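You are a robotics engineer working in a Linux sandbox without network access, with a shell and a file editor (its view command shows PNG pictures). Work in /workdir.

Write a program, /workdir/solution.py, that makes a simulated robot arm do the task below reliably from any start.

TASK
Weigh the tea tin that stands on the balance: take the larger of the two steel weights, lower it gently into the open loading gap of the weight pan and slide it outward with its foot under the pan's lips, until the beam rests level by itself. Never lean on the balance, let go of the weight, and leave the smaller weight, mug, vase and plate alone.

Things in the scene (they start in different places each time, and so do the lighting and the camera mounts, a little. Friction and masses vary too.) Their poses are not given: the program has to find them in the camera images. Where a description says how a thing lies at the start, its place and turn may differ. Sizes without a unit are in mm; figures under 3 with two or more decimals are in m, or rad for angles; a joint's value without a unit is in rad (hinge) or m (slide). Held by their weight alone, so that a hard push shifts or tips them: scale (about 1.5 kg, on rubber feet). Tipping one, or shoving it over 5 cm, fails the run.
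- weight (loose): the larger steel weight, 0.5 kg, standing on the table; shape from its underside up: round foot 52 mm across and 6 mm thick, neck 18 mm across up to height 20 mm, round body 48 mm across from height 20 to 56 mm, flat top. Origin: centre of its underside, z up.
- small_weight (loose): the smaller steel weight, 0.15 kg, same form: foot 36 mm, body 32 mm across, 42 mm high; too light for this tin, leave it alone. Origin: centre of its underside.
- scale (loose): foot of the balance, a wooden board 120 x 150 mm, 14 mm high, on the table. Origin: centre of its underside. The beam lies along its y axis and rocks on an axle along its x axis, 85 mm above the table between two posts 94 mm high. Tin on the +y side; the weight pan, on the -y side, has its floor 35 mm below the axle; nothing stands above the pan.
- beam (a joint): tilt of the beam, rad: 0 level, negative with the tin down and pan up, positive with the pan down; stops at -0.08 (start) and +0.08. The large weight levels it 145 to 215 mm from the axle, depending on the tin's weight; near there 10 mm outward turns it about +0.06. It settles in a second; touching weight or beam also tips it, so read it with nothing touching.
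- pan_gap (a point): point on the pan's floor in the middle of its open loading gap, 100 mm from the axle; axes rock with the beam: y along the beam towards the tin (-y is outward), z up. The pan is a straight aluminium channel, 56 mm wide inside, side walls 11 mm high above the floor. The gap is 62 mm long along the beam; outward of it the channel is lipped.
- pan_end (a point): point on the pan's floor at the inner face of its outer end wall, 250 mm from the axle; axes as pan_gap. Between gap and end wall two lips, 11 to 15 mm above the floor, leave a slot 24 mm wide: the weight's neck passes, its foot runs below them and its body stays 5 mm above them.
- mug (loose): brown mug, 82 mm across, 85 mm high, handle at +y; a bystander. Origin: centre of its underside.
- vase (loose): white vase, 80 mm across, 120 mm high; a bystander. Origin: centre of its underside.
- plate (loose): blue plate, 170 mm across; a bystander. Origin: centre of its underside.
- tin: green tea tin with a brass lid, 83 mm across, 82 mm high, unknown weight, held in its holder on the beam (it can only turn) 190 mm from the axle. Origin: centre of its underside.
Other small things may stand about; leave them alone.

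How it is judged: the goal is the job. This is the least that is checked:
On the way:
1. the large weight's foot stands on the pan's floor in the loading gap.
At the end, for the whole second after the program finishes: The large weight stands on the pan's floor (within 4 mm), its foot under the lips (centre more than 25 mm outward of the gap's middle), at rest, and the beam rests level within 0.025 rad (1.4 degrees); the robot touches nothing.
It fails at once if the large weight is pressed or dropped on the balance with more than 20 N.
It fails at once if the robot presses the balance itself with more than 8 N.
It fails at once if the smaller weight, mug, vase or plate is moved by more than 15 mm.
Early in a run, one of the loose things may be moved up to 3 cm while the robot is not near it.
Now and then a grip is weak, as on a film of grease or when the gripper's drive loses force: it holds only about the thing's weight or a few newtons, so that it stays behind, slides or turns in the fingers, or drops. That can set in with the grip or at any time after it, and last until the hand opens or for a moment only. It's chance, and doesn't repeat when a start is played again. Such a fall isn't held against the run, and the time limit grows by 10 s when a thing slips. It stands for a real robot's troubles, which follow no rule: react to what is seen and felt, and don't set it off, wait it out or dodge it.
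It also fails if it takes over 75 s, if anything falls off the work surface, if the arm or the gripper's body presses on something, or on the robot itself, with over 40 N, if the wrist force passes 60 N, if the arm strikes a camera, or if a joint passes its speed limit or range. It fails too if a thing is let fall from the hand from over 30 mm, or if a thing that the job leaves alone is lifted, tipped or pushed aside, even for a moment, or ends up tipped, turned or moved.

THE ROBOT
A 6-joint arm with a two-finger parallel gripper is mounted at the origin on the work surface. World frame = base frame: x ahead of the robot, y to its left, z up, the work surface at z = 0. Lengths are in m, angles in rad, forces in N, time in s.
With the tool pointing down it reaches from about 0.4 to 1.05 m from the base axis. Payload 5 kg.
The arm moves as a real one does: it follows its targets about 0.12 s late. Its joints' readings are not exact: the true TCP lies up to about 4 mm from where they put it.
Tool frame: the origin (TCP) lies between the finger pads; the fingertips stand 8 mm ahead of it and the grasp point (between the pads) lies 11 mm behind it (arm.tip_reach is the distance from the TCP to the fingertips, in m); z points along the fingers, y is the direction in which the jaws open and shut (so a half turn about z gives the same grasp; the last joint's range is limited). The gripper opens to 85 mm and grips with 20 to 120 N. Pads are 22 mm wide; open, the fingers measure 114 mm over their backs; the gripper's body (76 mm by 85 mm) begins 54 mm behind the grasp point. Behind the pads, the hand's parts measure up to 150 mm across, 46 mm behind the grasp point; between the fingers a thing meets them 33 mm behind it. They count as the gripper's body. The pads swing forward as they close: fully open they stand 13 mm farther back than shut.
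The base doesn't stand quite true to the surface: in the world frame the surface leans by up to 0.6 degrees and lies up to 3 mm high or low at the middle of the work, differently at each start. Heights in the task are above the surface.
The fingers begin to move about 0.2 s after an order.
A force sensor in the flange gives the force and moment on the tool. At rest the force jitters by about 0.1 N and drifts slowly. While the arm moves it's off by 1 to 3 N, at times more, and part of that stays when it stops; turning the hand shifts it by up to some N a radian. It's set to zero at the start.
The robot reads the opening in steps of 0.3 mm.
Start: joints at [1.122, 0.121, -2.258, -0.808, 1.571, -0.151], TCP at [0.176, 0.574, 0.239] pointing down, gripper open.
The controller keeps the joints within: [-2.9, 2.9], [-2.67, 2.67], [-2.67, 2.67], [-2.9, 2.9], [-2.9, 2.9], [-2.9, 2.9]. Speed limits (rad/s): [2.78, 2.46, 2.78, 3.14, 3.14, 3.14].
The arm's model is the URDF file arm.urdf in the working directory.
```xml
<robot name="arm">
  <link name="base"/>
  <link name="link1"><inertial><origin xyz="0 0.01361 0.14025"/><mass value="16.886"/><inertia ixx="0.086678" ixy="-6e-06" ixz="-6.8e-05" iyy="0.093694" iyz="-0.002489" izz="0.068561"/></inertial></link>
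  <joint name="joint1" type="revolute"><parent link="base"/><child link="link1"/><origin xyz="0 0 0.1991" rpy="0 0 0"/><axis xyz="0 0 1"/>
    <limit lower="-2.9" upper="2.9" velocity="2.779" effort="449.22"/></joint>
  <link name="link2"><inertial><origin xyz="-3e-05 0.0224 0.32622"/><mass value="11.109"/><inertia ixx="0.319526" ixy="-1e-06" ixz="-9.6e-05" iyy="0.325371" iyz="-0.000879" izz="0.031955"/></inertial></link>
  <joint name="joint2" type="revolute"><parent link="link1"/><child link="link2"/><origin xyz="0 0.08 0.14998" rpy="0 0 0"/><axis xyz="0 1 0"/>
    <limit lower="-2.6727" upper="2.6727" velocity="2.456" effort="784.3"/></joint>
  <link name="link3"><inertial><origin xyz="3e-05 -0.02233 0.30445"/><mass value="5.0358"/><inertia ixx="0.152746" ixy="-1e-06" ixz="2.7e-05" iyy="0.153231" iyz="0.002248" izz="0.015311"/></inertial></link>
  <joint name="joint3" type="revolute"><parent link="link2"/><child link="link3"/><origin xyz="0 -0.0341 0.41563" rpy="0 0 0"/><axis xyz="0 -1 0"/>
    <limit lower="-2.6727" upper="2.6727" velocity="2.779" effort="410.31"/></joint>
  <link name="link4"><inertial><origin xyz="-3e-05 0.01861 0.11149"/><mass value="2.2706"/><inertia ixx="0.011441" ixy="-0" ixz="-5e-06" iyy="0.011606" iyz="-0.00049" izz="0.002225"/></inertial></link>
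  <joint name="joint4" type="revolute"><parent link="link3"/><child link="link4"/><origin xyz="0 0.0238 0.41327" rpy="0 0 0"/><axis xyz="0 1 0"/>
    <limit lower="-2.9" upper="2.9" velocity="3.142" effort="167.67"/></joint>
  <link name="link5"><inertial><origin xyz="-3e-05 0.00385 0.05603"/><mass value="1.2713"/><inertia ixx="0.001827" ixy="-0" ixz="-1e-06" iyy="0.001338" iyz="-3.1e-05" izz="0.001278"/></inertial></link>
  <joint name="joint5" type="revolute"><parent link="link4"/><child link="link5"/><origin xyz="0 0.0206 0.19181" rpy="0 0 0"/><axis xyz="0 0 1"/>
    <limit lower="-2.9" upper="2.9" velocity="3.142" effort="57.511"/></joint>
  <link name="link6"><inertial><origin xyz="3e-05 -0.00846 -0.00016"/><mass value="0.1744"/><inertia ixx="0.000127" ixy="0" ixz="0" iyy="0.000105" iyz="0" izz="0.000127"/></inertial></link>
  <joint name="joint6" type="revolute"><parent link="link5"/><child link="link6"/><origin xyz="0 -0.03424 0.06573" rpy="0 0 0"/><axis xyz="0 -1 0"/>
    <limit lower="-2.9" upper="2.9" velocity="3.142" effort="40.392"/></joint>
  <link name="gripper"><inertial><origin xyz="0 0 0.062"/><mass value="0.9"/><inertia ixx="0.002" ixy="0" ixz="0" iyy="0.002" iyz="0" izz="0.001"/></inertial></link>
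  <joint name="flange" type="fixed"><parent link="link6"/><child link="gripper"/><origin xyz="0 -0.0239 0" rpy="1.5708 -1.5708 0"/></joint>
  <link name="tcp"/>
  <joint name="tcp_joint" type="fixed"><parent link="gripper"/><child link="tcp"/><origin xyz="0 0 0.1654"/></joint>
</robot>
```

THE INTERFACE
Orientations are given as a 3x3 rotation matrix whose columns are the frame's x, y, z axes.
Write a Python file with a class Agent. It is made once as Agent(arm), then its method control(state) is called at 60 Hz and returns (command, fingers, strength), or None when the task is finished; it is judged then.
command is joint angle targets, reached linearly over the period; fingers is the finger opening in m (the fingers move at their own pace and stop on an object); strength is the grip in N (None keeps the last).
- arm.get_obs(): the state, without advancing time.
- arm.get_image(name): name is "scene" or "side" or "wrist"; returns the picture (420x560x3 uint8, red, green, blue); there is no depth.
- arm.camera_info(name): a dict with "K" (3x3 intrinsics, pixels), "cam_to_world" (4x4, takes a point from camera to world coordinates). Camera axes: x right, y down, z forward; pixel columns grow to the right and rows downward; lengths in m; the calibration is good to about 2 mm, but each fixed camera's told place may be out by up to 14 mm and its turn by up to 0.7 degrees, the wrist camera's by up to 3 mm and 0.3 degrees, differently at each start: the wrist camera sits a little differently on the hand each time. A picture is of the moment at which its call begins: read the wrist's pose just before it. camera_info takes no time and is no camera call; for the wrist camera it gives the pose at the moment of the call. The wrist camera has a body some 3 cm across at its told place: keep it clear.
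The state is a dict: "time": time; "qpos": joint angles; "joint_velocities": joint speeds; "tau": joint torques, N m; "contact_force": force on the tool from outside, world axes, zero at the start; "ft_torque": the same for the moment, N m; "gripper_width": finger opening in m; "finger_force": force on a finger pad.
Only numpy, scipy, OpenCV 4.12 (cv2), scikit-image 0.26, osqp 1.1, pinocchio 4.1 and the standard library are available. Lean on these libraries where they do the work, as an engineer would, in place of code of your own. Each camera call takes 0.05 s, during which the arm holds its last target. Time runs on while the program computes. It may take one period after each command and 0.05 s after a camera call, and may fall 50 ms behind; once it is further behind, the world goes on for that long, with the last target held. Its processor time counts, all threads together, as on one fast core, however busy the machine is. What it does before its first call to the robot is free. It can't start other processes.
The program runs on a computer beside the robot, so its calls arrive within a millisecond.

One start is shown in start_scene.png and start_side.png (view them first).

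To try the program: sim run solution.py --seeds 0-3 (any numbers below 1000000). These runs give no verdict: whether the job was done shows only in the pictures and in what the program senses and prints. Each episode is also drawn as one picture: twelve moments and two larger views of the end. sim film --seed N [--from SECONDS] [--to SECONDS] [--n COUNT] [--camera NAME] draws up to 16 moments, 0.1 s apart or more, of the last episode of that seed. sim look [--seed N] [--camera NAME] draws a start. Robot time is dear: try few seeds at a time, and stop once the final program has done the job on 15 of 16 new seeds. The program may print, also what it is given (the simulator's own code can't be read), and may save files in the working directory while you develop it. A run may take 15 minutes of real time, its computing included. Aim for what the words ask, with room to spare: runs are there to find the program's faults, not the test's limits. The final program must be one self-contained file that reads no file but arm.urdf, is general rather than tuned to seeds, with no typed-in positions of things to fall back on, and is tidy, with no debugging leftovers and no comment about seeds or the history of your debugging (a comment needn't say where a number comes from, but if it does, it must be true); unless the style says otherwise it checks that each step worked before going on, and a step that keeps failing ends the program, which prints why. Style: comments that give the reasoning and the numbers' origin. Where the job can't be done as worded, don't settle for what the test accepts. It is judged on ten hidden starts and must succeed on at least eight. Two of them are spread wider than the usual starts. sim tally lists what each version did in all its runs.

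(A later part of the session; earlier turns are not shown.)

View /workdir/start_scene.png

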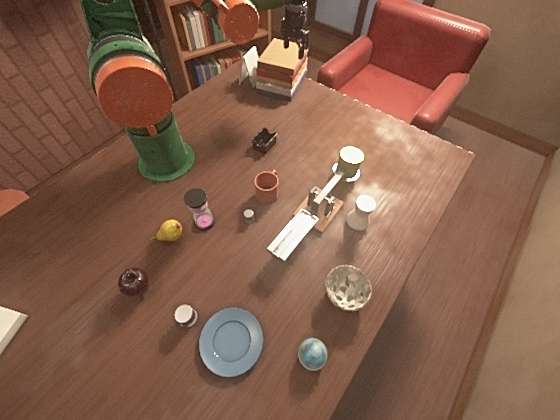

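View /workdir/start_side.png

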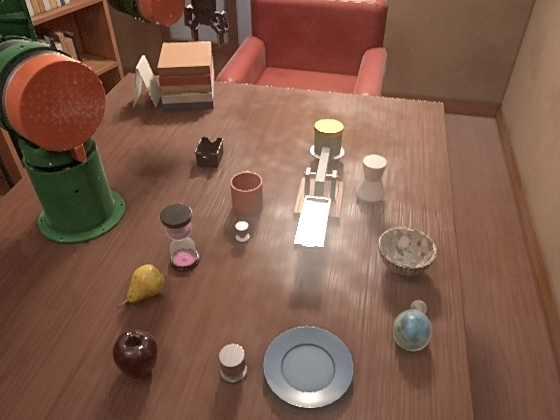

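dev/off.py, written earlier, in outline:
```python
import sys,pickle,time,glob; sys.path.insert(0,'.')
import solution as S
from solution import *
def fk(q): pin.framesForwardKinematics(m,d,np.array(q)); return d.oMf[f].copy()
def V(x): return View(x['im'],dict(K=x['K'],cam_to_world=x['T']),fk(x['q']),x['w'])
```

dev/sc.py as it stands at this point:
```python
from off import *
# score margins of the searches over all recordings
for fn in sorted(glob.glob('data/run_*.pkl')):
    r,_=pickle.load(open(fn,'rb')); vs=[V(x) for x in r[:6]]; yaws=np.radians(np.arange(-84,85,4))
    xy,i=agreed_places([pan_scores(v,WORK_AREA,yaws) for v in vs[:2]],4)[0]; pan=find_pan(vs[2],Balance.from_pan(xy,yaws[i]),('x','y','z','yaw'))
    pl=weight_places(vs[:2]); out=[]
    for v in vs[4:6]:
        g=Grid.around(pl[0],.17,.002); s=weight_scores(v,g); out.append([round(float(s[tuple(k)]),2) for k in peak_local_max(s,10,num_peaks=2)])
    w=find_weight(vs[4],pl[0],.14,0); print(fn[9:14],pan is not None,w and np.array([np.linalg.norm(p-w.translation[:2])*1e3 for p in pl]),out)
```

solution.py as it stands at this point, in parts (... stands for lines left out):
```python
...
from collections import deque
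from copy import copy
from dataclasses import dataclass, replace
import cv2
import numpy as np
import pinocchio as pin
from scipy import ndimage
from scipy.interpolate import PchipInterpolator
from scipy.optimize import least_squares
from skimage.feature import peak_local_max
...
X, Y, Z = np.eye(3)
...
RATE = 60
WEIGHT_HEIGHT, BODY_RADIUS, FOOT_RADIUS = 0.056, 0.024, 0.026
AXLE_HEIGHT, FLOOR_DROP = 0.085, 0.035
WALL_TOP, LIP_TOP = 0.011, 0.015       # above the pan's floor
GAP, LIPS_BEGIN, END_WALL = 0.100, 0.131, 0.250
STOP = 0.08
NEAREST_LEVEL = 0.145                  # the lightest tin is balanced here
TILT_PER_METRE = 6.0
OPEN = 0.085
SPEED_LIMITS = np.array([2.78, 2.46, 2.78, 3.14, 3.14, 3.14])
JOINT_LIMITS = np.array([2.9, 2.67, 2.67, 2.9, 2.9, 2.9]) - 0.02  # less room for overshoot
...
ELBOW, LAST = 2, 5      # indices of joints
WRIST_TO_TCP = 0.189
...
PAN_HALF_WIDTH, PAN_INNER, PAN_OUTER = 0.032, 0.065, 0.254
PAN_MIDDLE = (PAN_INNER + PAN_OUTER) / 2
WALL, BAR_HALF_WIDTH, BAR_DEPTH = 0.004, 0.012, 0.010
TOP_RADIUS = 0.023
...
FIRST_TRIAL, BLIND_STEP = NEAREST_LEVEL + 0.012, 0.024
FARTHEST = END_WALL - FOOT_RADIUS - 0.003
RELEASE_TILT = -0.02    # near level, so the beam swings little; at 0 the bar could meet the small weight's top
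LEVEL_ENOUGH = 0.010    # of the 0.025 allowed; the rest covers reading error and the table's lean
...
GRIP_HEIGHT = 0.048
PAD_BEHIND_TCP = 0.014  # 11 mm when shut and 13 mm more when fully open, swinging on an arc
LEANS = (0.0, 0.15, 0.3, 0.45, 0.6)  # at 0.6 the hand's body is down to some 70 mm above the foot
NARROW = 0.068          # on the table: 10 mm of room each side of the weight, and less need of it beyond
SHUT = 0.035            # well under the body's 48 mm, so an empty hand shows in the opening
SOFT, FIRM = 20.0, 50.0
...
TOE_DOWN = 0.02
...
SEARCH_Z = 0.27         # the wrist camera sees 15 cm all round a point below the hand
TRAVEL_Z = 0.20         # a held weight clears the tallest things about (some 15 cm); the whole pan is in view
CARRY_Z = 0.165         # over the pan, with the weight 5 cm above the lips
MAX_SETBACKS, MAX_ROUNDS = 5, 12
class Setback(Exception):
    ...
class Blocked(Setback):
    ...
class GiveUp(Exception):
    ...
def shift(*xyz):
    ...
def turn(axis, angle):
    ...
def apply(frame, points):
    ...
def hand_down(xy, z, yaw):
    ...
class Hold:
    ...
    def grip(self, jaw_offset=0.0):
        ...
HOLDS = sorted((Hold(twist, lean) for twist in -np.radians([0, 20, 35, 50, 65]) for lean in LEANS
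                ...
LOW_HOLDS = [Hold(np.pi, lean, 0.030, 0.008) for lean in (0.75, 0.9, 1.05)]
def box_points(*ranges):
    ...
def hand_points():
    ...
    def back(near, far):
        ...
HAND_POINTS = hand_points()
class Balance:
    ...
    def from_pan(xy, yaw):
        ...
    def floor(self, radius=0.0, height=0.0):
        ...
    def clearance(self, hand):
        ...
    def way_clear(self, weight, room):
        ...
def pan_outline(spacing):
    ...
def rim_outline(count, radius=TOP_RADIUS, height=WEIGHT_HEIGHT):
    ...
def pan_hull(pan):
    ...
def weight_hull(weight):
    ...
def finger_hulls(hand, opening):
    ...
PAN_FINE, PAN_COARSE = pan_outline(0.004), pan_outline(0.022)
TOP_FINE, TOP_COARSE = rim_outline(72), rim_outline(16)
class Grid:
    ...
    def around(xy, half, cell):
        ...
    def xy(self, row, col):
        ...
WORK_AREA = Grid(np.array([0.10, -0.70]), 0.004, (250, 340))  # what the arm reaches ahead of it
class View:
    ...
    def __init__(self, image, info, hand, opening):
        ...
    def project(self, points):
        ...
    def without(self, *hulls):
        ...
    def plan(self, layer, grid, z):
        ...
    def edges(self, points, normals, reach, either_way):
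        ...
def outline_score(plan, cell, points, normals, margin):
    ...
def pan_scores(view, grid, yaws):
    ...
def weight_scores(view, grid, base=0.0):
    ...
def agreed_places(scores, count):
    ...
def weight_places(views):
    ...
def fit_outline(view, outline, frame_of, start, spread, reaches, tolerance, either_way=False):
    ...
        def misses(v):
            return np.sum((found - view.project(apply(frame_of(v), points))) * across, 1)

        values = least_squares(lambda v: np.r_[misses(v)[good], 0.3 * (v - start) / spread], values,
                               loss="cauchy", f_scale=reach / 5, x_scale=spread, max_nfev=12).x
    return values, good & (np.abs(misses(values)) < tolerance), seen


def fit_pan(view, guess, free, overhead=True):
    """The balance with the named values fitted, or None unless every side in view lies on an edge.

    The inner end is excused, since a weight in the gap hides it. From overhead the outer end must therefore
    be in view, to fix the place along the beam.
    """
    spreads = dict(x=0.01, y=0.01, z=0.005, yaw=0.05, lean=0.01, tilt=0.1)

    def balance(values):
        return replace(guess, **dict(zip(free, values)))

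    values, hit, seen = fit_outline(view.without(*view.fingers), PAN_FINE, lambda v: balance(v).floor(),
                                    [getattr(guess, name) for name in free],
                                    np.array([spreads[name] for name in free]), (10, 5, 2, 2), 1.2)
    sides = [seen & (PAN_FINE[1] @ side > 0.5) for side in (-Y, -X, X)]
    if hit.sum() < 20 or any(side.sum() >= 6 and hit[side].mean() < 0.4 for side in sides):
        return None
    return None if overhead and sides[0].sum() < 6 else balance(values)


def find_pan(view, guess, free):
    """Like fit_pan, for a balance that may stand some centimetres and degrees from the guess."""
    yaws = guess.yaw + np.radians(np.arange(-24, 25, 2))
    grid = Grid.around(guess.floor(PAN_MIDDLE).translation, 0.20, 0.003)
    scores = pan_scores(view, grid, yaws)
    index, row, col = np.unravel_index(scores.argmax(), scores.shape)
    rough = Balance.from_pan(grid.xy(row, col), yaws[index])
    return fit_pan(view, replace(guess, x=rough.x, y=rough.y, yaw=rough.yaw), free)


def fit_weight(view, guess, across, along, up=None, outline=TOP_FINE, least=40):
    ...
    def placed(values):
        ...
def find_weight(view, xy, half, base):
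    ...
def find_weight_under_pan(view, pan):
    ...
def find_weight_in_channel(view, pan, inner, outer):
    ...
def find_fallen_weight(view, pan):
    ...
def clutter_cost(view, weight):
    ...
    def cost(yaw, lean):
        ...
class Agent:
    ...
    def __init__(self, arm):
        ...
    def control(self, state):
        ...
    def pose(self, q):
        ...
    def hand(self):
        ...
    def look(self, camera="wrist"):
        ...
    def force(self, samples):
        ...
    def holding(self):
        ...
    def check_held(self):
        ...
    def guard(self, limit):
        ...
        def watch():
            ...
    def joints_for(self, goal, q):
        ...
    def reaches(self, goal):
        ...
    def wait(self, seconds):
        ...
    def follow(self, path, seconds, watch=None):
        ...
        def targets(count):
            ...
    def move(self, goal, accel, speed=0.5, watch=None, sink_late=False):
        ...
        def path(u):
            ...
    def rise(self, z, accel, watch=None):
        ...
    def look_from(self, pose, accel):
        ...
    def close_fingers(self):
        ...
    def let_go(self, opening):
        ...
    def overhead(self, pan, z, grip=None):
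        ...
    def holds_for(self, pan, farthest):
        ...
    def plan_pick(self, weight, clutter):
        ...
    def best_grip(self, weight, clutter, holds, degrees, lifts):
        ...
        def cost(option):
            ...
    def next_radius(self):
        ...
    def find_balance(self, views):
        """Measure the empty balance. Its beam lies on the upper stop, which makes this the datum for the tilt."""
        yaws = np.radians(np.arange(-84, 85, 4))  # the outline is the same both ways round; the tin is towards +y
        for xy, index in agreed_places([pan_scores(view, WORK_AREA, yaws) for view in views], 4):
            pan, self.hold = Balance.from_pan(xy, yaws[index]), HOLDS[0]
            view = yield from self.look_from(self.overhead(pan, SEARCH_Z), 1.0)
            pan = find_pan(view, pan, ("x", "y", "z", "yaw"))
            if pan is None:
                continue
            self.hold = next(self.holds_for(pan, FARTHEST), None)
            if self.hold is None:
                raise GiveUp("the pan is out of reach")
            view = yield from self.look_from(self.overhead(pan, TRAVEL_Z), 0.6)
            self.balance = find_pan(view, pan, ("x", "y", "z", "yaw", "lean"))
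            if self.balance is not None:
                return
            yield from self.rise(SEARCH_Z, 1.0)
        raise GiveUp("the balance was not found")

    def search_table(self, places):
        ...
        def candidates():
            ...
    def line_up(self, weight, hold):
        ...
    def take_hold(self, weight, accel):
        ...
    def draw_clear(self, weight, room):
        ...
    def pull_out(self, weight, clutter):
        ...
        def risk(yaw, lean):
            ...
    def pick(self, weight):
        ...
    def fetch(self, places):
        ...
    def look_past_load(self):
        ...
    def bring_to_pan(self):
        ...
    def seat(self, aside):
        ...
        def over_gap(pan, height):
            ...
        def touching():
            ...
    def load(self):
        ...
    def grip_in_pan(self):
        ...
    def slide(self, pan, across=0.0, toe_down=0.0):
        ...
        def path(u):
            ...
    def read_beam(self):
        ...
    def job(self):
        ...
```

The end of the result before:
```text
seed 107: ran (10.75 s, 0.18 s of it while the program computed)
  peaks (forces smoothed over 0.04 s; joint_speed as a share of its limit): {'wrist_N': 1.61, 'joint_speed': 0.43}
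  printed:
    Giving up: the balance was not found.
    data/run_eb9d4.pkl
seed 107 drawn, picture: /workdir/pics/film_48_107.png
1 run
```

```bash
cd /workdir; cat > dev/p107.py <<'E'
import sys; sys.path.insert(0,'dev')
from off import *
np.set_printoptions(precision=4)
r,l=pickle.load(open(f'data/run_{sys.argv[1]}.pkl','rb')); vs=[V(x) for x in r]; yaws=np.radians(np.arange(-84,85,4))
xy,i=agreed_places([pan_scores(v,WORK_AREA,yaws) for v in vs[:2]],4)[0]
tiles=[]
def fo2(view,outline,frame_of,*a,**k):
    v,h,s=_f(view,outline,frame_of,*a,**k); print(v,h.sum(),s.sum(),[(int((h&(outline[1]@d>.5)).sum()),int((s&(outline[1]@d>.5)).sum())) for d in (-Y,-X,X,Y)])
    im=cv2.resize(view.rgb.astype(np.uint8),None,fx=2,fy=2)
    for p,hh in zip(view.project(apply(frame_of(v),outline[0])),h): cv2.circle(im,tuple(np.rint(2*p+.5).astype(int)),1,(0,255,0) if hh else (255,0,0),-1)
    tiles.append(im[:,200:920]); return v,h,s
_f=S.fit_outline; S.fit_outline=fo2
pan=find_pan(vs[2],Balance.from_pan(xy,yaws[i]),('x','y','z','yaw')); print(pan)
if pan: print(find_pan(vs[3],pan,('x','y','z','yaw','lean')))
cv2.imwrite('m.png',np.hstack(tiles)[...,::-1])
E
python3 dev/p107.py eb9d4
```

View /workdir/m.png

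```text
[0.5006 0.1678 0.0845 0.2172] 126 126 [(16, 16), (41, 41), (41, 41), (28, 28)]
Balance(x=np.float64(0.5006138767104082), y=np.float64(0.16784897874876306), z=np.float64(0.08454973583866263), yaw=np.float64(0.21721747694480661), lean=0.0, tilt=-0.08)
[0.5003 0.1655 0.0883 0.2184 0.0203] 109 126 [(0, 16), (40, 41), (41, 41), (28, 28)]
None
```

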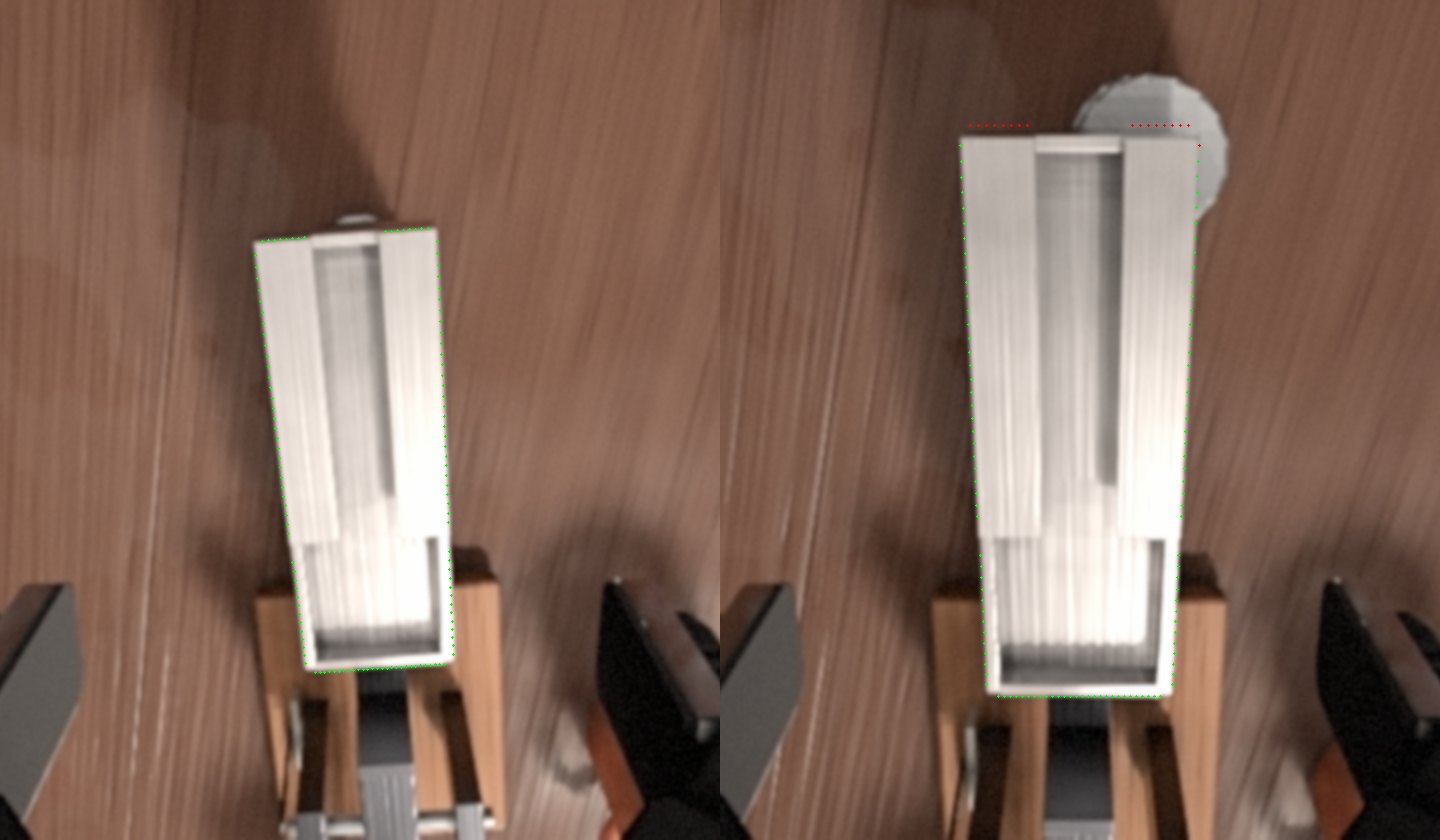

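```bash
cd /workdir; cat dev/ed.py - > dev/edit14.py <<'E'
rep('''    rough = Balance.from_pan(grid.xy(row, col), yaws[index])
    return fit_pan(view, replace(guess, x=rough.x, y=rough.y, yaw=rough.yaw), free)
''','''    for nudge in (0, 0.005, -0.005):  # metal next to either end draws the rough place along the beam
        rough = Balance.from_pan(grid.xy(row, col) + turn(Z, yaws[index]).act(nudge * Y)[:2], yaws[index])
        pan = fit_pan(view, replace(guess, x=rough.x, y=rough.y, yaw=rough.yaw), free)
        if pan is not None:
            return pan
    return None
''')
rep('''            self.balance = find_pan(view, pan, ("x", "y", "z", "yaw", "lean"))
''','''            free = ("x", "y", "z", "yaw", "lean")
            self.balance = fit_pan(view, pan, free) or find_pan(view, pan, free)
''')
save()
E
python3 dev/edit14.py; python3 dev/p107.py eb9d4; cat > dev/pall.py <<'E'
import sys; sys.path.insert(0,'dev')
from off import *
np.set_printoptions(precision=4)
b=lambda p: p and np.array([p.x,p.y,p.z,p.yaw,p.lean])
for f in sorted(glob.glob('data/run_*.pkl')):
    r,l=pickle.load(open(f,'rb')); vs=[V(x) for x in r[:4]]; yaws=np.radians(np.arange(-84,85,4))
    xy,i=agreed_places([pan_scores(v,WORK_AREA,yaws) for v in vs[:2]],4)[0]
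    pan=find_pan(vs[2],Balance.from_pan(xy,yaws[i]),('x','y','z','yaw')); fr=('x','y','z','yaw','lean')
    a=fit_pan(vs[3],pan,fr); la=last[:]; c=find_pan(vs[3],pan,fr); print(f[-9:-4],b(a),la,b(c)-b(a),last)
E
python3 dev/pall.py
```

```text
[0.5006 0.1678 0.0845 0.2172] 126 126 [(16, 16), (41, 41), (41, 41), (28, 28)]
Balance(x=np.float64(0.5006138767104082), y=np.float64(0.16784897874876306), z=np.float64(0.08454973583866263), yaw=np.float64(0.21721747694480661), lean=0.0, tilt=-0.08)
[0.5003 0.1655 0.0883 0.2184 0.0203] 109 126 [(0, 16), (40, 41), (41, 41), (28, 28)]
[ 0.5     0.1685  0.083   0.2162 -0.0067] 120 126 [(15, 16), (36, 41), (41, 41), (28, 28)]
Balance(x=np.float64(0.4999909453397762), y=np.float64(0.16854012169498836), z=np.float64(0.08303019295895778), yaw=np.float64(0.21620033738998515), lean=np.float64(-0.006721843876260731), tilt=-0.08)
00186 [ 0.597   0.0638  0.0821 -0.1388  0.0022] [124, 126] [-0.      0.     -0.      0.0001  0.0001] [124, 126]
20261 [ 0.626   0.0326  0.0854 -0.0245  0.0047] [125, 126] [-0.      0.      0.      0.0001 -0.0002] [126, 126]
214aa [ 0.631   0.0162  0.0843 -0.0776  0.0049] [125, 126] [ 0.     -0.      0.     -0.     -0.0003] [126, 126]
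3c547 [ 0.4971  0.2735  0.087  -0.0658 -0.0169] [124, 126] [ 0.     -0.      0.      0.     -0.0007] [124, 126]
62b20 [ 0.5564  0.0401  0.0815  0.1927 -0.0041] [126, 126] [ 0.      0.      0.     -0.0001  0.0004] [126, 126]
67350 [ 0.496   0.0256  0.0847  0.2344 -0.0074] [126, 126] [-0.     -0.     -0.      0.0002 -0.0001] [126, 126]
Traceback (most recent call last):
  File "/workdir/dev/pall.py", line 9, in <module>
    a=fit_pan(vs[3],pan,fr); la=last[:]; c=find_pan(vs[3],pan,fr); print(f[-9:-4],b(a),la,b(c)-b(a),last)
                                                                                          ~~~~^~~~~
TypeError: unsupported operand type(s) for -: 'float' and 'NoneType'
```

```bash
cd /workdir; sed -i 's/b(c)-b(a),last/b(c)-b(a) if a and c else b(c),last/' dev/pall.py; python3 dev/pall.py
```

```text
00186 [ 0.597   0.0638  0.0821 -0.1388  0.0022] [124, 126] [-0.      0.     -0.      0.0001  0.0001] [124, 126]
20261 [ 0.626   0.0326  0.0854 -0.0245  0.0047] [125, 126] [-0.      0.      0.      0.0001 -0.0002] [126, 126]
214aa [ 0.631   0.0162  0.0843 -0.0776  0.0049] [125, 126] [ 0.     -0.      0.     -0.     -0.0003] [126, 126]
3c547 [ 0.4971  0.2735  0.087  -0.0658 -0.0169] [124, 126] [ 0.     -0.      0.      0.     -0.0007] [124, 126]
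62b20 [ 0.5564  0.0401  0.0815  0.1927 -0.0041] [126, 126] [ 0.      0.      0.     -0.0001  0.0004] [126, 126]
67350 [ 0.496   0.0256  0.0847  0.2344 -0.0074] [126, 126] [-0.     -0.     -0.      0.0002 -0.0001] [126, 126]
6a329 None [37, 126] [0.5154 0.058  0.0845 0.3211 0.0016] [126, 126]
6bdf0 [ 0.4644  0.1921  0.0851 -0.1109  0.0126] [108, 108] [-0.      0.     -0.0001  0.0001 -0.0003] [108, 108]
6dd48 [ 0.4895  0.2502  0.0899 -0.0378  0.0166] [126, 126] [ 0.      0.     -0.      0.     -0.0003] [126, 126]
702c8 [ 0.5958  0.0999  0.0854 -0.1095  0.0018] [126, 126] [ 0.     -0.      0.     -0.0002  0.0005] [126, 126]
7067a [ 0.5457  0.2037  0.0901 -0.0979 -0.0027] [126, 126] [ 0.     -0.      0.     -0.0001  0.0001] [126, 126]
73821 None [63, 126] [ 0.5037  0.2039  0.0847  0.2749 -0.0086] [126, 126]
7e453 [ 0.4707  0.1771  0.085   0.3237 -0.0046] [122, 126] [-0.      0.      0.      0.0001  0.0001] [122, 126]
bb5c3 [ 0.5592  0.0981  0.0855 -0.0948 -0.0131] [126, 126] [ 0.     -0.      0.0001 -0.0001  0.0002] [126, 126]
cc416 [0.6327 0.1491 0.0857 0.1366 0.0096] [126, 126] [ 0.     -0.     -0.     -0.0001 -0.0001] [126, 126]
dac68 [ 0.5362  0.1112  0.0862  0.035  -0.0011] [125, 126] [-0.      0.      0.      0.0001  0.0004] [125, 126]
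df89d [0.4663 0.1195 0.0833 0.1335 0.0045] [125, 126] [ 0.      0.      0.     -0.0002  0.    ] [125, 126]
eb9d4 [ 0.5     0.1686  0.083   0.2163 -0.007 ] [120, 126] [ 0.     -0.      0.0001 -0.0001  0.0003] [120, 126]
f8b06 [ 0.5931  0.0695  0.0894 -0.1446  0.0052] [126, 126] [ 0.     -0.     -0.     -0.0002  0.    ] [126, 126]
```

```bash
cd /workdir; cat dev/ed.py - > dev/edit15.py <<'E'
rep('''            free = ("x", "y", "z", "yaw", "lean")
            self.balance = fit_pan(view, pan, free) or find_pan(view, pan, free)
''','''            self.balance = find_pan(view, pan, ("x", "y", "z", "yaw", "lean"), empty=True)
''')
rep('''find_pan(view, pan, ("x", "y", "z", "yaw"))''','''find_pan(view, pan, ("x", "y", "z", "yaw"), empty=True)''')
rep("def fit_pan(view, guess, free, overhead=True):","def fit_pan(view, guess, free, overhead=True, empty=False):")
rep('''    The inner end is excused, since a weight in the gap hides it. From overhead the outer end must therefore
    be in view, to fix the place along the beam.''','''    Unless the pan is known to be empty its inner end is excused, since a weight in the gap hides it. From
    overhead the outer end must therefore be in view, to fix the place along the beam.''')
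rep("for side in (-Y, -X, X)]","for side in ((-Y, -X, X, Y) if empty else (-Y, -X, X))]")
rep("def find_pan(view, guess, free):","def find_pan(view, guess, free, empty=False):")
rep("y=rough.y, yaw=rough.yaw), free)","y=rough.y, yaw=rough.yaw), free, empty=empty)")
save()
E
python3 dev/edit15.py; awk 'length>120' solution.py; sed -i "s/'z','yaw'));/'z','yaw'),True);/; s/c=find_pan(vs\[3\],pan,fr)/c=find_pan(vs[3],pan,fr,True)/" dev/pall.py; python3 dev/pall.py | cut -c1-6,55-; cat solution.py dev/tail.py > dev/rec.py; sim run dev/rec.py --seeds 107; sim tally | tail -2
```

```text
00186 126] [-0.      0.     -0.      0.0001  0.0001] [124, 126]
20261 126] [-0.      0.      0.      0.0001 -0.0002] [126, 126]
214aa 126] [ 0.     -0.      0.     -0.     -0.0003] [126, 126]
3c547 126] [ 0.     -0.      0.      0.     -0.0007] [124, 126]
62b20 126] [ 0.      0.      0.     -0.0001  0.0004] [126, 126]
67350 126] [-0.     -0.     -0.      0.0002 -0.0001] [126, 126]
6a329 16] [126, 126]
6bdf0 108] [-0.      0.     -0.0001  0.0001 -0.0003] [108, 108]
6dd48 126] [ 0.      0.     -0.      0.     -0.0003] [126, 126]
702c8 126] [ 0.     -0.      0.     -0.0002  0.0005] [126, 126]
7067a 126] [ 0.     -0.      0.     -0.0001  0.0001] [126, 126]
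73821 -0.0086] [126, 126]
7e453 126] [-0.      0.      0.      0.0001  0.0001] [122, 126]
bb5c3 126] [ 0.     -0.      0.0001 -0.0001  0.0002] [126, 126]
cc416 [ 0.     -0.     -0.     -0.0001 -0.0001] [126, 126]
dac68 126] [-0.      0.      0.      0.0001  0.0004] [125, 126]
df89d [ 0.      0.      0.     -0.0002  0.    ] [125, 126]
eb9d4 126] [ 0.     -0.      0.0001 -0.0001  0.0003] [120, 126]
f8b06 126] [ 0.     -0.     -0.     -0.0002  0.    ] [126, 126]
seed 107: ran (53.53 s, 0.39 s of it while the program computed)
  peaks (forces smoothed over 0.04 s; joint_speed as a share of its limit): {'wrist_N': 11.49, 'joint_speed': 0.6}
  printed:
       4.5 find_balance (array([ 0.5   ,  0.1685,  0.083 ,  0.2162, -0.0067, -0.08  ]), 0, 0.0) [120, 126]
       7.7 search_table (array([ 0.5338, -0.0786, -0.0003]), array([-0.02  , -0.2405, -0.0696])) [91, 111]
       12.8 line_up (array([ 0.5333, -0.0776, -0.0003]), -0.17, 1.05, 0.0117) [79, 115]
       20.1 pull_out [ 0.5444 -0.1278] [79, 115]
       23.5 search_table (array([ 0.545 , -0.1297,  0.0045]), array([-0.02  , -0.293 , -0.0693])) [70, 72]
       24.8 line_up (array([ 0.5443, -0.1291,  0.0018]), 0.0, 0.0, 0.0201) [72, 72]
       31.1 bring_to_pan (array([ 0.4994,  0.1685,  0.083 ,  0.2177, -0.0067, -0.08  ]), array([ 0.0002, -0.0027,  0.0387])) [60, 60]
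       35.5 seat (array([ 0.4989,  0.1684,  0.0826,  0.2177, -0.0067, -0.05  ]), array([ 0.0002, -0.0029,  0.0376])) [46, 46]
       39.6 read_beam [ 0.4999  0.1684  0.083   0.2167 -0.0067 -0.0783] [126, 126]
    Weight 157.5 mm from the axle, beam at -0.0783 rad.
       42.4 grip_in_pan (array([ 0.4992,  0.1685,  0.0823,  0.2167, -0.0067, -0.0783]), -0.0001, 0.157) [60, 72]
       45.9 read_beam [ 0.4999  0.1683  0.083   0.217  -0.0067 -0.0778] [126, 126]
    Weight 181.1 mm from the axle, beam at -0.0778 rad.
       48.6 grip_in_pan (array([ 0.4993,  0.1686,  0.0823,  0.217 , -0.0067, -0.0778]), 0.0, 0.1811) [57, 72]
       52.2 read_beam [ 0.5     0.1684  0.083   0.2165 -0.0067  0.0087] [126, 126]
    Weight 205.2 mm from the axle, beam at +0.0087 rad.
    The beam rests level.
    data/run_eb9d4.pkl
seed 107 drawn, picture: /workdir/pics/film_49_107.png
1 run
version 22, dev/rec.py: 1 runs, on seeds 107; peak wrist force 12 N, highest fall 0 mm, largest shift of a thing to be left alone 0 mm
The program as it stands hasn't run.
```

```bash
cd /workdir; a=$(sim film --seed 104 --from 9.0 --to 10.3 --n 4 --camera wrist | awk '{print $2}'); b=$(sim film --seed 106 --from 9.8 --to 11.1 --n 4 --camera wrist| awk '{print $2}'); python3 -c "
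import cv2,numpy as np
a,b=cv2.imread('$a'),cv2.imread('$b'); print(a.shape,b.shape); cv2.imwrite('m.png',np.vstack([a,b]))"
```

View /workdir/m.png

```text
(900, 1200, 3) (900, 1200, 3)
```

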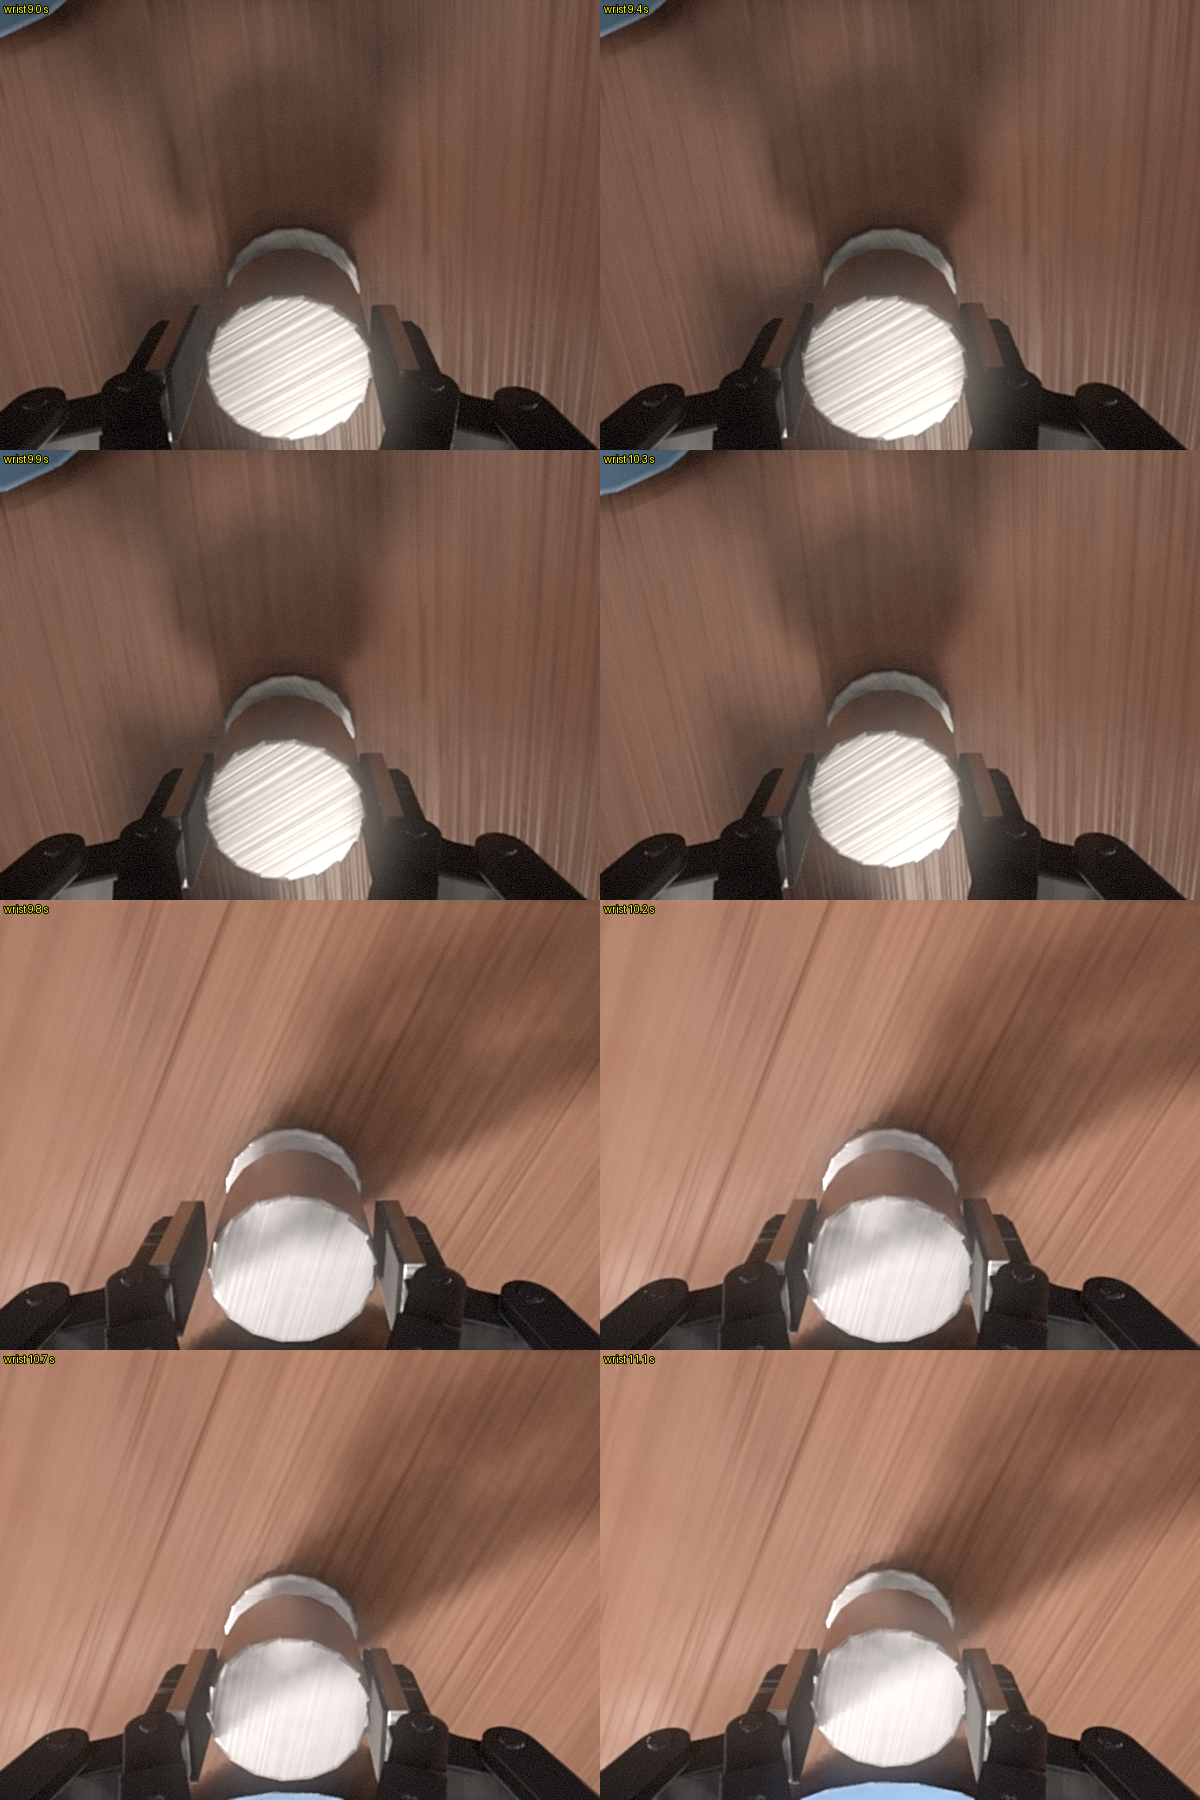

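```bash
cd /workdir; md5sum solution.py; sim run solution.py --seeds 108-111 | grep -v drawn; sim tally | tail -1
```

```text
709f80e932204549783dc4505ac4db1a  solution.py
seed 108: ran (43.45 s, 0.27 s of it while the program computed)
  peaks (forces smoothed over 0.04 s; joint_speed as a share of its limit): {'wrist_N': 8.27, 'joint_speed': 0.45}
  printed:
    Setback at 11.0 s: the weight slides in the fingers.
    Weight 158.2 mm from the axle, beam at -0.0809 rad.
    Weight 182.4 mm from the axle, beam at -0.0354 rad.
    Weight 188.5 mm from the axle, beam at -0.0019 rad.
    The beam rests level.
seed 109: ran (31.06 s, 0.23 s of it while the program computed)
  peaks (forces smoothed over 0.04 s; joint_speed as a share of its limit): {'wrist_N': 13.61, 'joint_speed': 0.59}
  printed:
    Weight 157.9 mm from the axle, beam at -0.0499 rad.
    Weight 166.0 mm from the axle, beam at -0.0043 rad.
    The beam rests level.
seed 110: ran (37.81 s, 0.21 s of it while the program computed)
  peaks (forces smoothed over 0.04 s; joint_speed as a share of its limit): {'wrist_N': 9.15, 'joint_speed': 0.59}
  printed:
    Weight 157.3 mm from the axle, beam at -0.0780 rad.
    Weight 181.2 mm from the axle, beam at -0.0106 rad.
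    Weight 182.8 mm from the axle, beam at -0.0027 rad.
    The beam rests level.
seed 111: ran (47.46 s, 0.41 s of it while the program computed)
  peaks (forces smoothed over 0.04 s; joint_speed as a share of its limit): {'wrist_N': 6.0, 'joint_speed': 0.59}
  printed:
    Setback at 11.7 s: the weight slides in the fingers.
    Setback at 20.2 s: the weight slides in the fingers.
    Weight 158.6 mm from the axle, beam at -0.0341 rad.
    Weight 163.9 mm from the axle, beam at -0.0010 rad.
    The beam rests level.
4 run
version 23, solution.py as it stands: 4 runs, on seeds 108-111; peak wrist force 14 N, highest fall 0 mm, largest shift of a thing to be left alone 0 mm
```

```bash
cd /workdir; cat solution.py dev/tail.py - > dev/rec2.py <<'E'
_lp=_A.look_past_load
def _l(s):
    r=_lp(s); print('     look %.2f'%s.state['time'],s.grip.translation,'ff',s.state['finger_force'],'w',s.state['gripper_width'],'F',s.force(6)); return r
_A.look_past_load=_l
def _stop(s): raise GiveUp('test over')
_A.load=_stop
E
sim run dev/rec2.py --seeds 111,108,104
```

```text
seed 111: ran (14.17 s, 0.25 s of it while the program computed)
  peaks (forces smoothed over 0.04 s; joint_speed as a share of its limit): {'wrist_N': 6.04, 'joint_speed': 0.59}
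  printed:
       5.0 find_balance (array([ 0.5121, -0.0003,  0.088 ,  0.1791,  0.0034, -0.08  ]), 0, 0.0) [126, 126]
       6.4 search_table (array([ 0.5083, -0.3453,  0.0069]), array([-0.0652, -0.3317, -0.0719])) [72, 72]
       8.2 line_up (array([ 0.507 , -0.3446,  0.0058]), -1.4, 0.0, 0.0308) [72, 72]
         look 10.67 [ 0.0003 -0.0001  0.0354] ff 20.384064009194844 w 0.047138 F [-3.2942  1.6454  1.8314]
         look 11.50 [ 0.0004 -0.0004  0.0361] ff 58.88879626450944 w 0.046102000000000004 F [-2.5402  0.911  -4.672 ]
    Giving up: test over.
    data/run_bbf1e.pkl
seed 108: ran (13.61 s, 0.19 s of it while the program computed)
  peaks (forces smoothed over 0.04 s; joint_speed as a share of its limit): {'wrist_N': 9.14, 'joint_speed': 0.4}
  printed:
       5.0 find_balance (array([ 0.6229,  0.0553,  0.0866,  0.0185,  0.0079, -0.08  ]), 0, 0.0) [126, 126]
       6.3 search_table (array([ 0.4845, -0.0962,  0.002 ]), array([-0.1412, -0.1424, -0.0601])) [72, 72]
       7.6 line_up (array([ 0.4844, -0.0965,  0.0006]), -0.52, 0.0, 0.0377) [71, 72]
         look 10.09 [-0.0008 -0.0018  0.0363] ff 19.791847180458717 w 0.047656000000000004 F [-3.0893 -1.5409  4.7852]
         look 10.93 [-0.0008 -0.0021  0.037 ] ff 55.102617242373526 w 0.04662 F [-0.6263 -2.6344 -4.6259]
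    Giving up: test over.
    data/run_ccfe0.pkl
seed 104: ran (13.11 s, 0.28 s of it while the program computed)
  peaks (forces smoothed over 0.04 s; joint_speed as a share of its limit): {'wrist_N': 8.01, 'joint_speed': 0.39}
  printed:
       4.4 find_balance (array([ 0.5438,  0.1749,  0.0853, -0.0901,  0.0065, -0.08  ]), 0, 0.0) [126, 126]
       5.7 search_table (array([ 0.4884, -0.1533,  0.0008]), array([-0.0257, -0.3247, -0.0736])) [72, 72]
       7.1 line_up (array([ 0.4882, -0.1526, -0.001 ]), 0.0, 0.0, 0.042) [72, 72]
         look 9.57 [-0.0016 -0.0024  0.0364] ff 20.01076309941709 w 0.047138 F [-3.9815  0.6067  3.8865]
         look 10.41 [-0.0015 -0.0024  0.0366] ff 58.813191849549185 w 0.046361 F [-1.7824  0.292  -4.7806]
    Giving up: test over.
    data/run_663be.pkl
seed 104 drawn, picture: /workdir/pics/film_56_104.png
seed 108 drawn, picture: /workdir/pics/film_56_108.png
seed 111 drawn, picture: /workdir/pics/film_56_111.png
3 run
```

```bash
cd /workdir; sim run solution.py --seeds 112-117 | grep -v drawn; sim tally | tail -2
```

```text
seed 112: ran (36.48 s, 0.22 s of it while the program computed)
  peaks (forces smoothed over 0.04 s; joint_speed as a share of its limit): {'wrist_N': 9.01, 'joint_speed': 0.45}
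  printed:
    Weight 157.5 mm from the axle, beam at -0.0791 rad.
    Weight 181.4 mm from the axle, beam at +0.0129 rad.
    Weight 179.1 mm from the axle, beam at +0.0011 rad.
    The beam rests level.
seed 113: ran (36.13 s, 0.21 s of it while the program computed)
  peaks (forces smoothed over 0.04 s; joint_speed as a share of its limit): {'wrist_N': 7.66, 'joint_speed': 0.53}
  printed:
    Weight 158.2 mm from the axle, beam at -0.0785 rad.
    Weight 182.3 mm from the axle, beam at +0.0148 rad.
    Weight 179.5 mm from the axle, beam at +0.0023 rad.
    The beam rests level.
seed 114: ran (30.66 s, 0.23 s of it while the program computed)
  peaks (forces smoothed over 0.04 s; joint_speed as a share of its limit): {'wrist_N': 7.2, 'joint_speed': 0.35}
  printed:
    Weight 157.5 mm from the axle, beam at -0.0789 rad.
    Weight 181.0 mm from the axle, beam at +0.0005 rad.
    The beam rests level.
seed 115: ran (29.78 s, 0.22 s of it while the program computed)
  peaks (forces smoothed over 0.04 s; joint_speed as a share of its limit): {'wrist_N': 8.04, 'joint_speed': 0.58}
  printed:
    Weight 157.0 mm from the axle, beam at +0.0498 rad.
    Weight 151.2 mm from the axle, beam at +0.0053 rad.
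    The beam rests level.
seed 116: ran (30.07 s, 0.55 s of it while the program computed)
  peaks (forces smoothed over 0.04 s; joint_speed as a share of its limit): {'wrist_N': 8.03, 'joint_speed': 0.45}
  printed:
    Weight 157.5 mm from the axle, beam at -0.0723 rad.
    Weight 169.5 mm from the axle, beam at -0.0036 rad.
    The beam rests level.
seed 117: ran (29.22 s, 0.4 s of it while the program computed)
  peaks (forces smoothed over 0.04 s; joint_speed as a share of its limit): {'wrist_N': 7.54, 'joint_speed': 0.4}
  printed:
    Weight 157.8 mm from the axle, beam at +0.0330 rad.
    Weight 152.1 mm from the axle, beam at +0.0031 rad.
    The beam rests level.
6 run
version 23, solution.py as it stands: 10 runs, on seeds 108-117; peak wrist force 14 N, highest fall 0 mm, largest shift of a thing to be left alone 0 mm
version 24, dev/rec2.py: 3 runs, on seeds 104,108,111; peak wrist force 9 N, highest fall 0 mm, largest shift of a thing to be left alone 0 mm
```

```bash
cd /workdir; sim run solution.py --seeds 118-123 | grep -v drawn; sim tally | tail -2; md5sum solution.py; python3 - <<'E'
import cv2,glob,os,numpy as np
t=[]
for s in range(108,124):
    fs=[f for f in glob.glob(f'pics/film_*_{s}.png') if 'film_56_' not in f]
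    im=cv2.imread(max(fs,key=os.path.getmtime))[675:]
    w=cv2.resize(im[:,150:450],(200,300),interpolation=cv2.INTER_AREA); sd=cv2.resize(im[50:400,760:1110],(300,300),interpolation=cv2.INTER_AREA)
    x=np.hstack([w,sd]); cv2.putText(x,str(s),(5,22),0,.8,(0,255,255),2); t.append(x)
cv2.imwrite('m.png',np.vstack([np.hstack(t[i:i+4]) for i in range(0,16,4)]))
E
```

View /workdir/m.png

```text
seed 118: ran (30.36 s, 0.34 s of it while the program computed)
  peaks (forces smoothed over 0.04 s; joint_speed as a share of its limit): {'wrist_N': 8.48, 'joint_speed': 0.59}
  printed:
    Weight 157.0 mm from the axle, beam at -0.0793 rad.
    Weight 181.0 mm from the axle, beam at -0.0003 rad.
    The beam rests level.
seed 119: ran (44.28 s, 0.28 s of it while the program computed)
  peaks (forces smoothed over 0.04 s; joint_speed as a share of its limit): {'wrist_N': 9.68, 'joint_speed': 0.59}
  printed:
    Weight 155.2 mm from the axle, beam at -0.0798 rad.
    Weight 178.8 mm from the axle, beam at -0.0744 rad.
    Weight 199.6 mm from the axle, beam at +0.0374 rad.
    Weight 193.5 mm from the axle, beam at +0.0065 rad.
    The beam rests level.
seed 120: ran (36.5 s, 0.25 s of it while the program computed)
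  peaks (forces smoothed over 0.04 s; joint_speed as a share of its limit): {'wrist_N': 7.56, 'joint_speed': 0.33}
  printed:
    Weight 159.5 mm from the axle, beam at -0.0793 rad.
    Weight 182.9 mm from the axle, beam at -0.0261 rad.
    Weight 187.1 mm from the axle, beam at -0.0021 rad.
    The beam rests level.
seed 121: ran (36.48 s, 0.31 s of it while the program computed)
  peaks (forces smoothed over 0.04 s; joint_speed as a share of its limit): {'wrist_N': 8.95, 'joint_speed': 0.37}
  printed:
    Weight 157.8 mm from the axle, beam at -0.0786 rad.
    Weight 181.4 mm from the axle, beam at -0.0420 rad.
    Weight 188.7 mm from the axle, beam at -0.0026 rad.
    The beam rests level.
seed 122: ran (30.73 s, 0.22 s of it while the program computed)
  peaks (forces smoothed over 0.04 s; joint_speed as a share of its limit): {'wrist_N': 7.95, 'joint_speed': 0.39}
  printed:
    Weight 159.1 mm from the axle, beam at -0.0441 rad.
    Weight 166.9 mm from the axle, beam at -0.0029 rad.
    The beam rests level.
seed 123: ran (36.93 s, 0.21 s of it while the program computed)
  peaks (forces smoothed over 0.04 s; joint_speed as a share of its limit): {'wrist_N': 8.46, 'joint_speed': 0.58}
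  printed:
    Weight 158.4 mm from the axle, beam at -0.0789 rad.
    Weight 182.5 mm from the axle, beam at +0.0214 rad.
    Weight 178.5 mm from the axle, beam at +0.0030 rad.
    The beam rests level.
6 run
version 23, solution.py as it stands: 16 runs, on seeds 108-123; peak wrist force 14 N, highest fall 0 mm, largest shift of a thing to be left alone 0 mm
version 24, dev/rec2.py: 3 runs, on seeds 104,108,111; peak wrist force 9 N, highest fall 0 mm, largest shift of a thing to be left alone 0 mm
709f80e932204549783dc4505ac4db1a  solution.py
```

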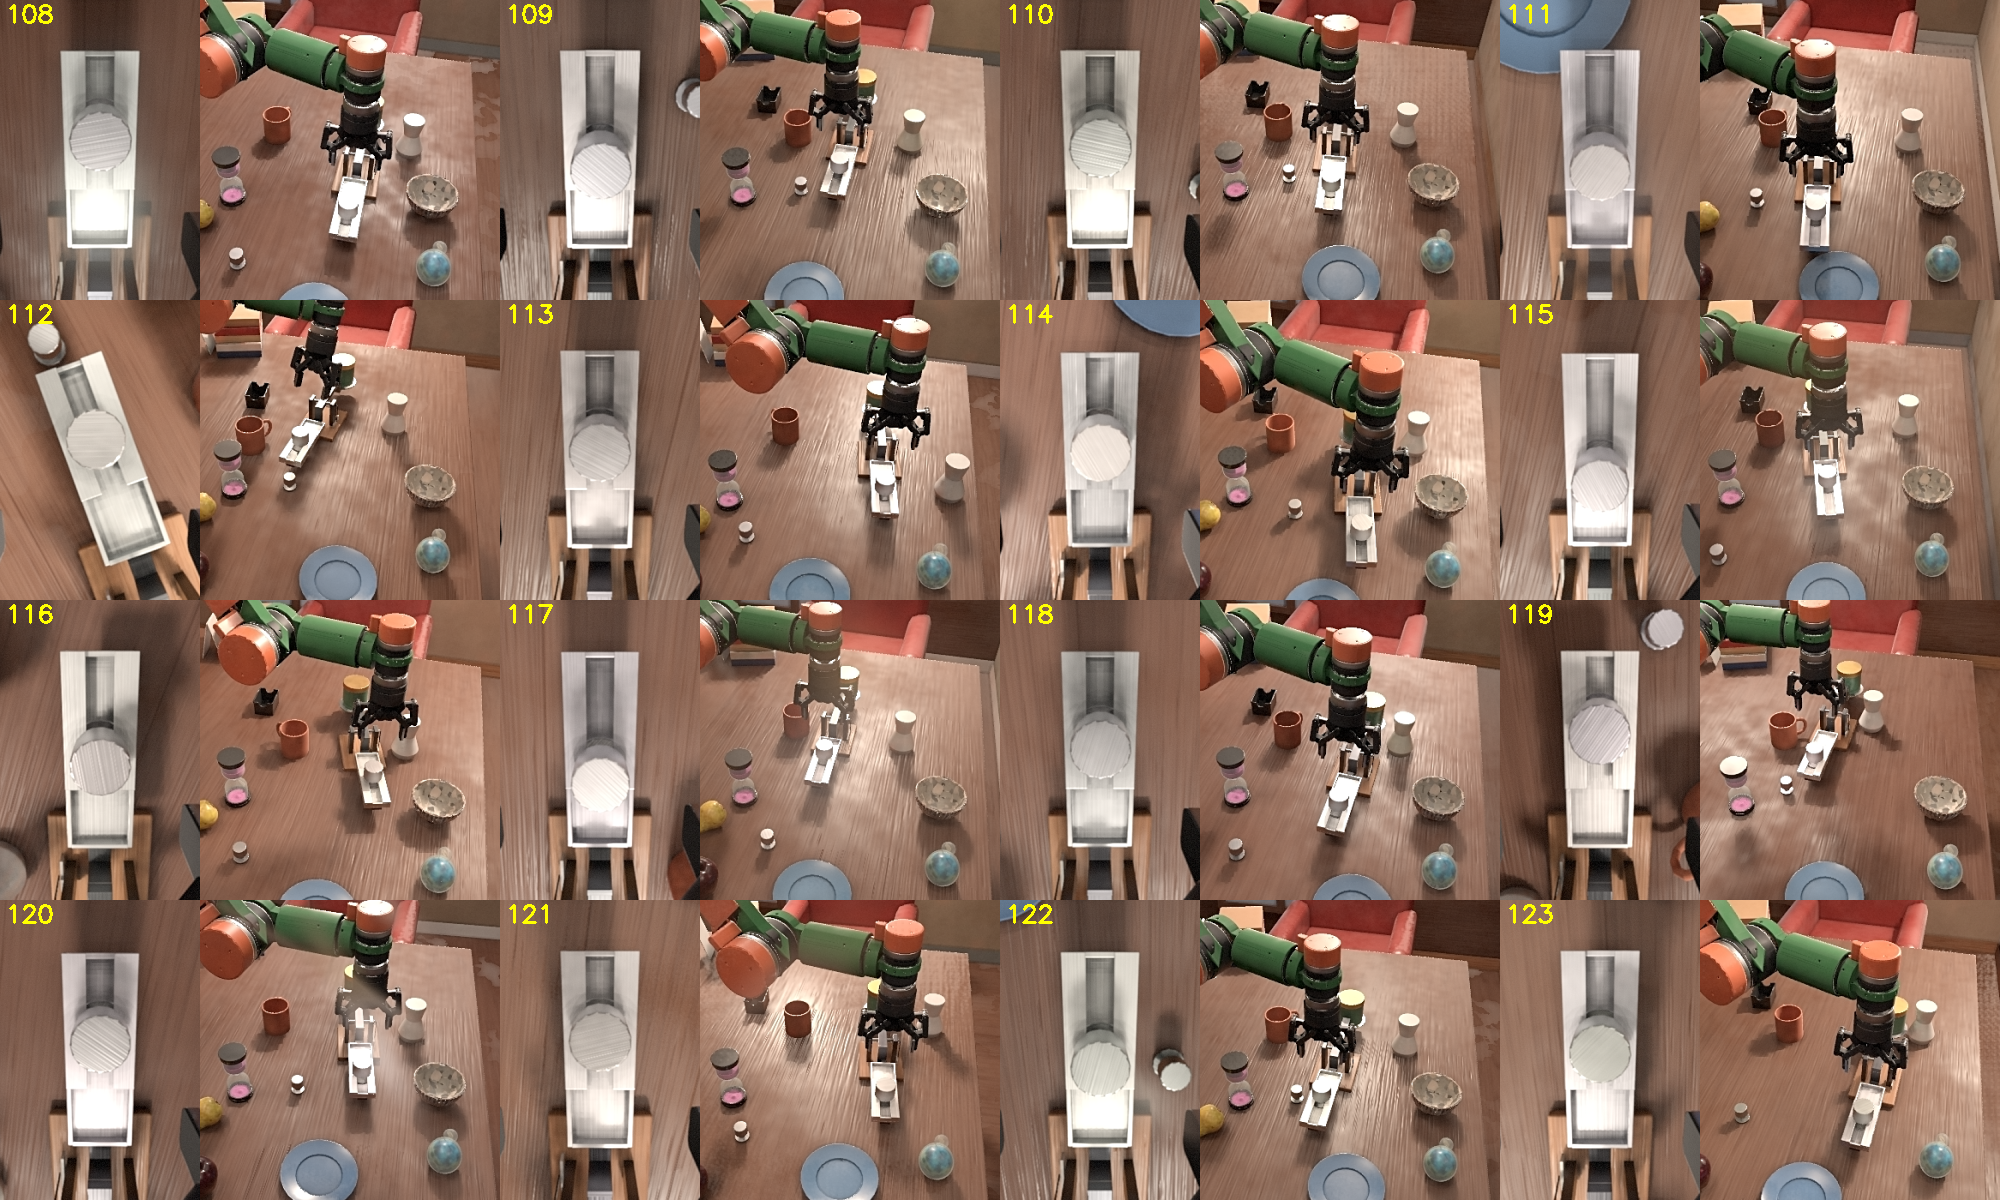

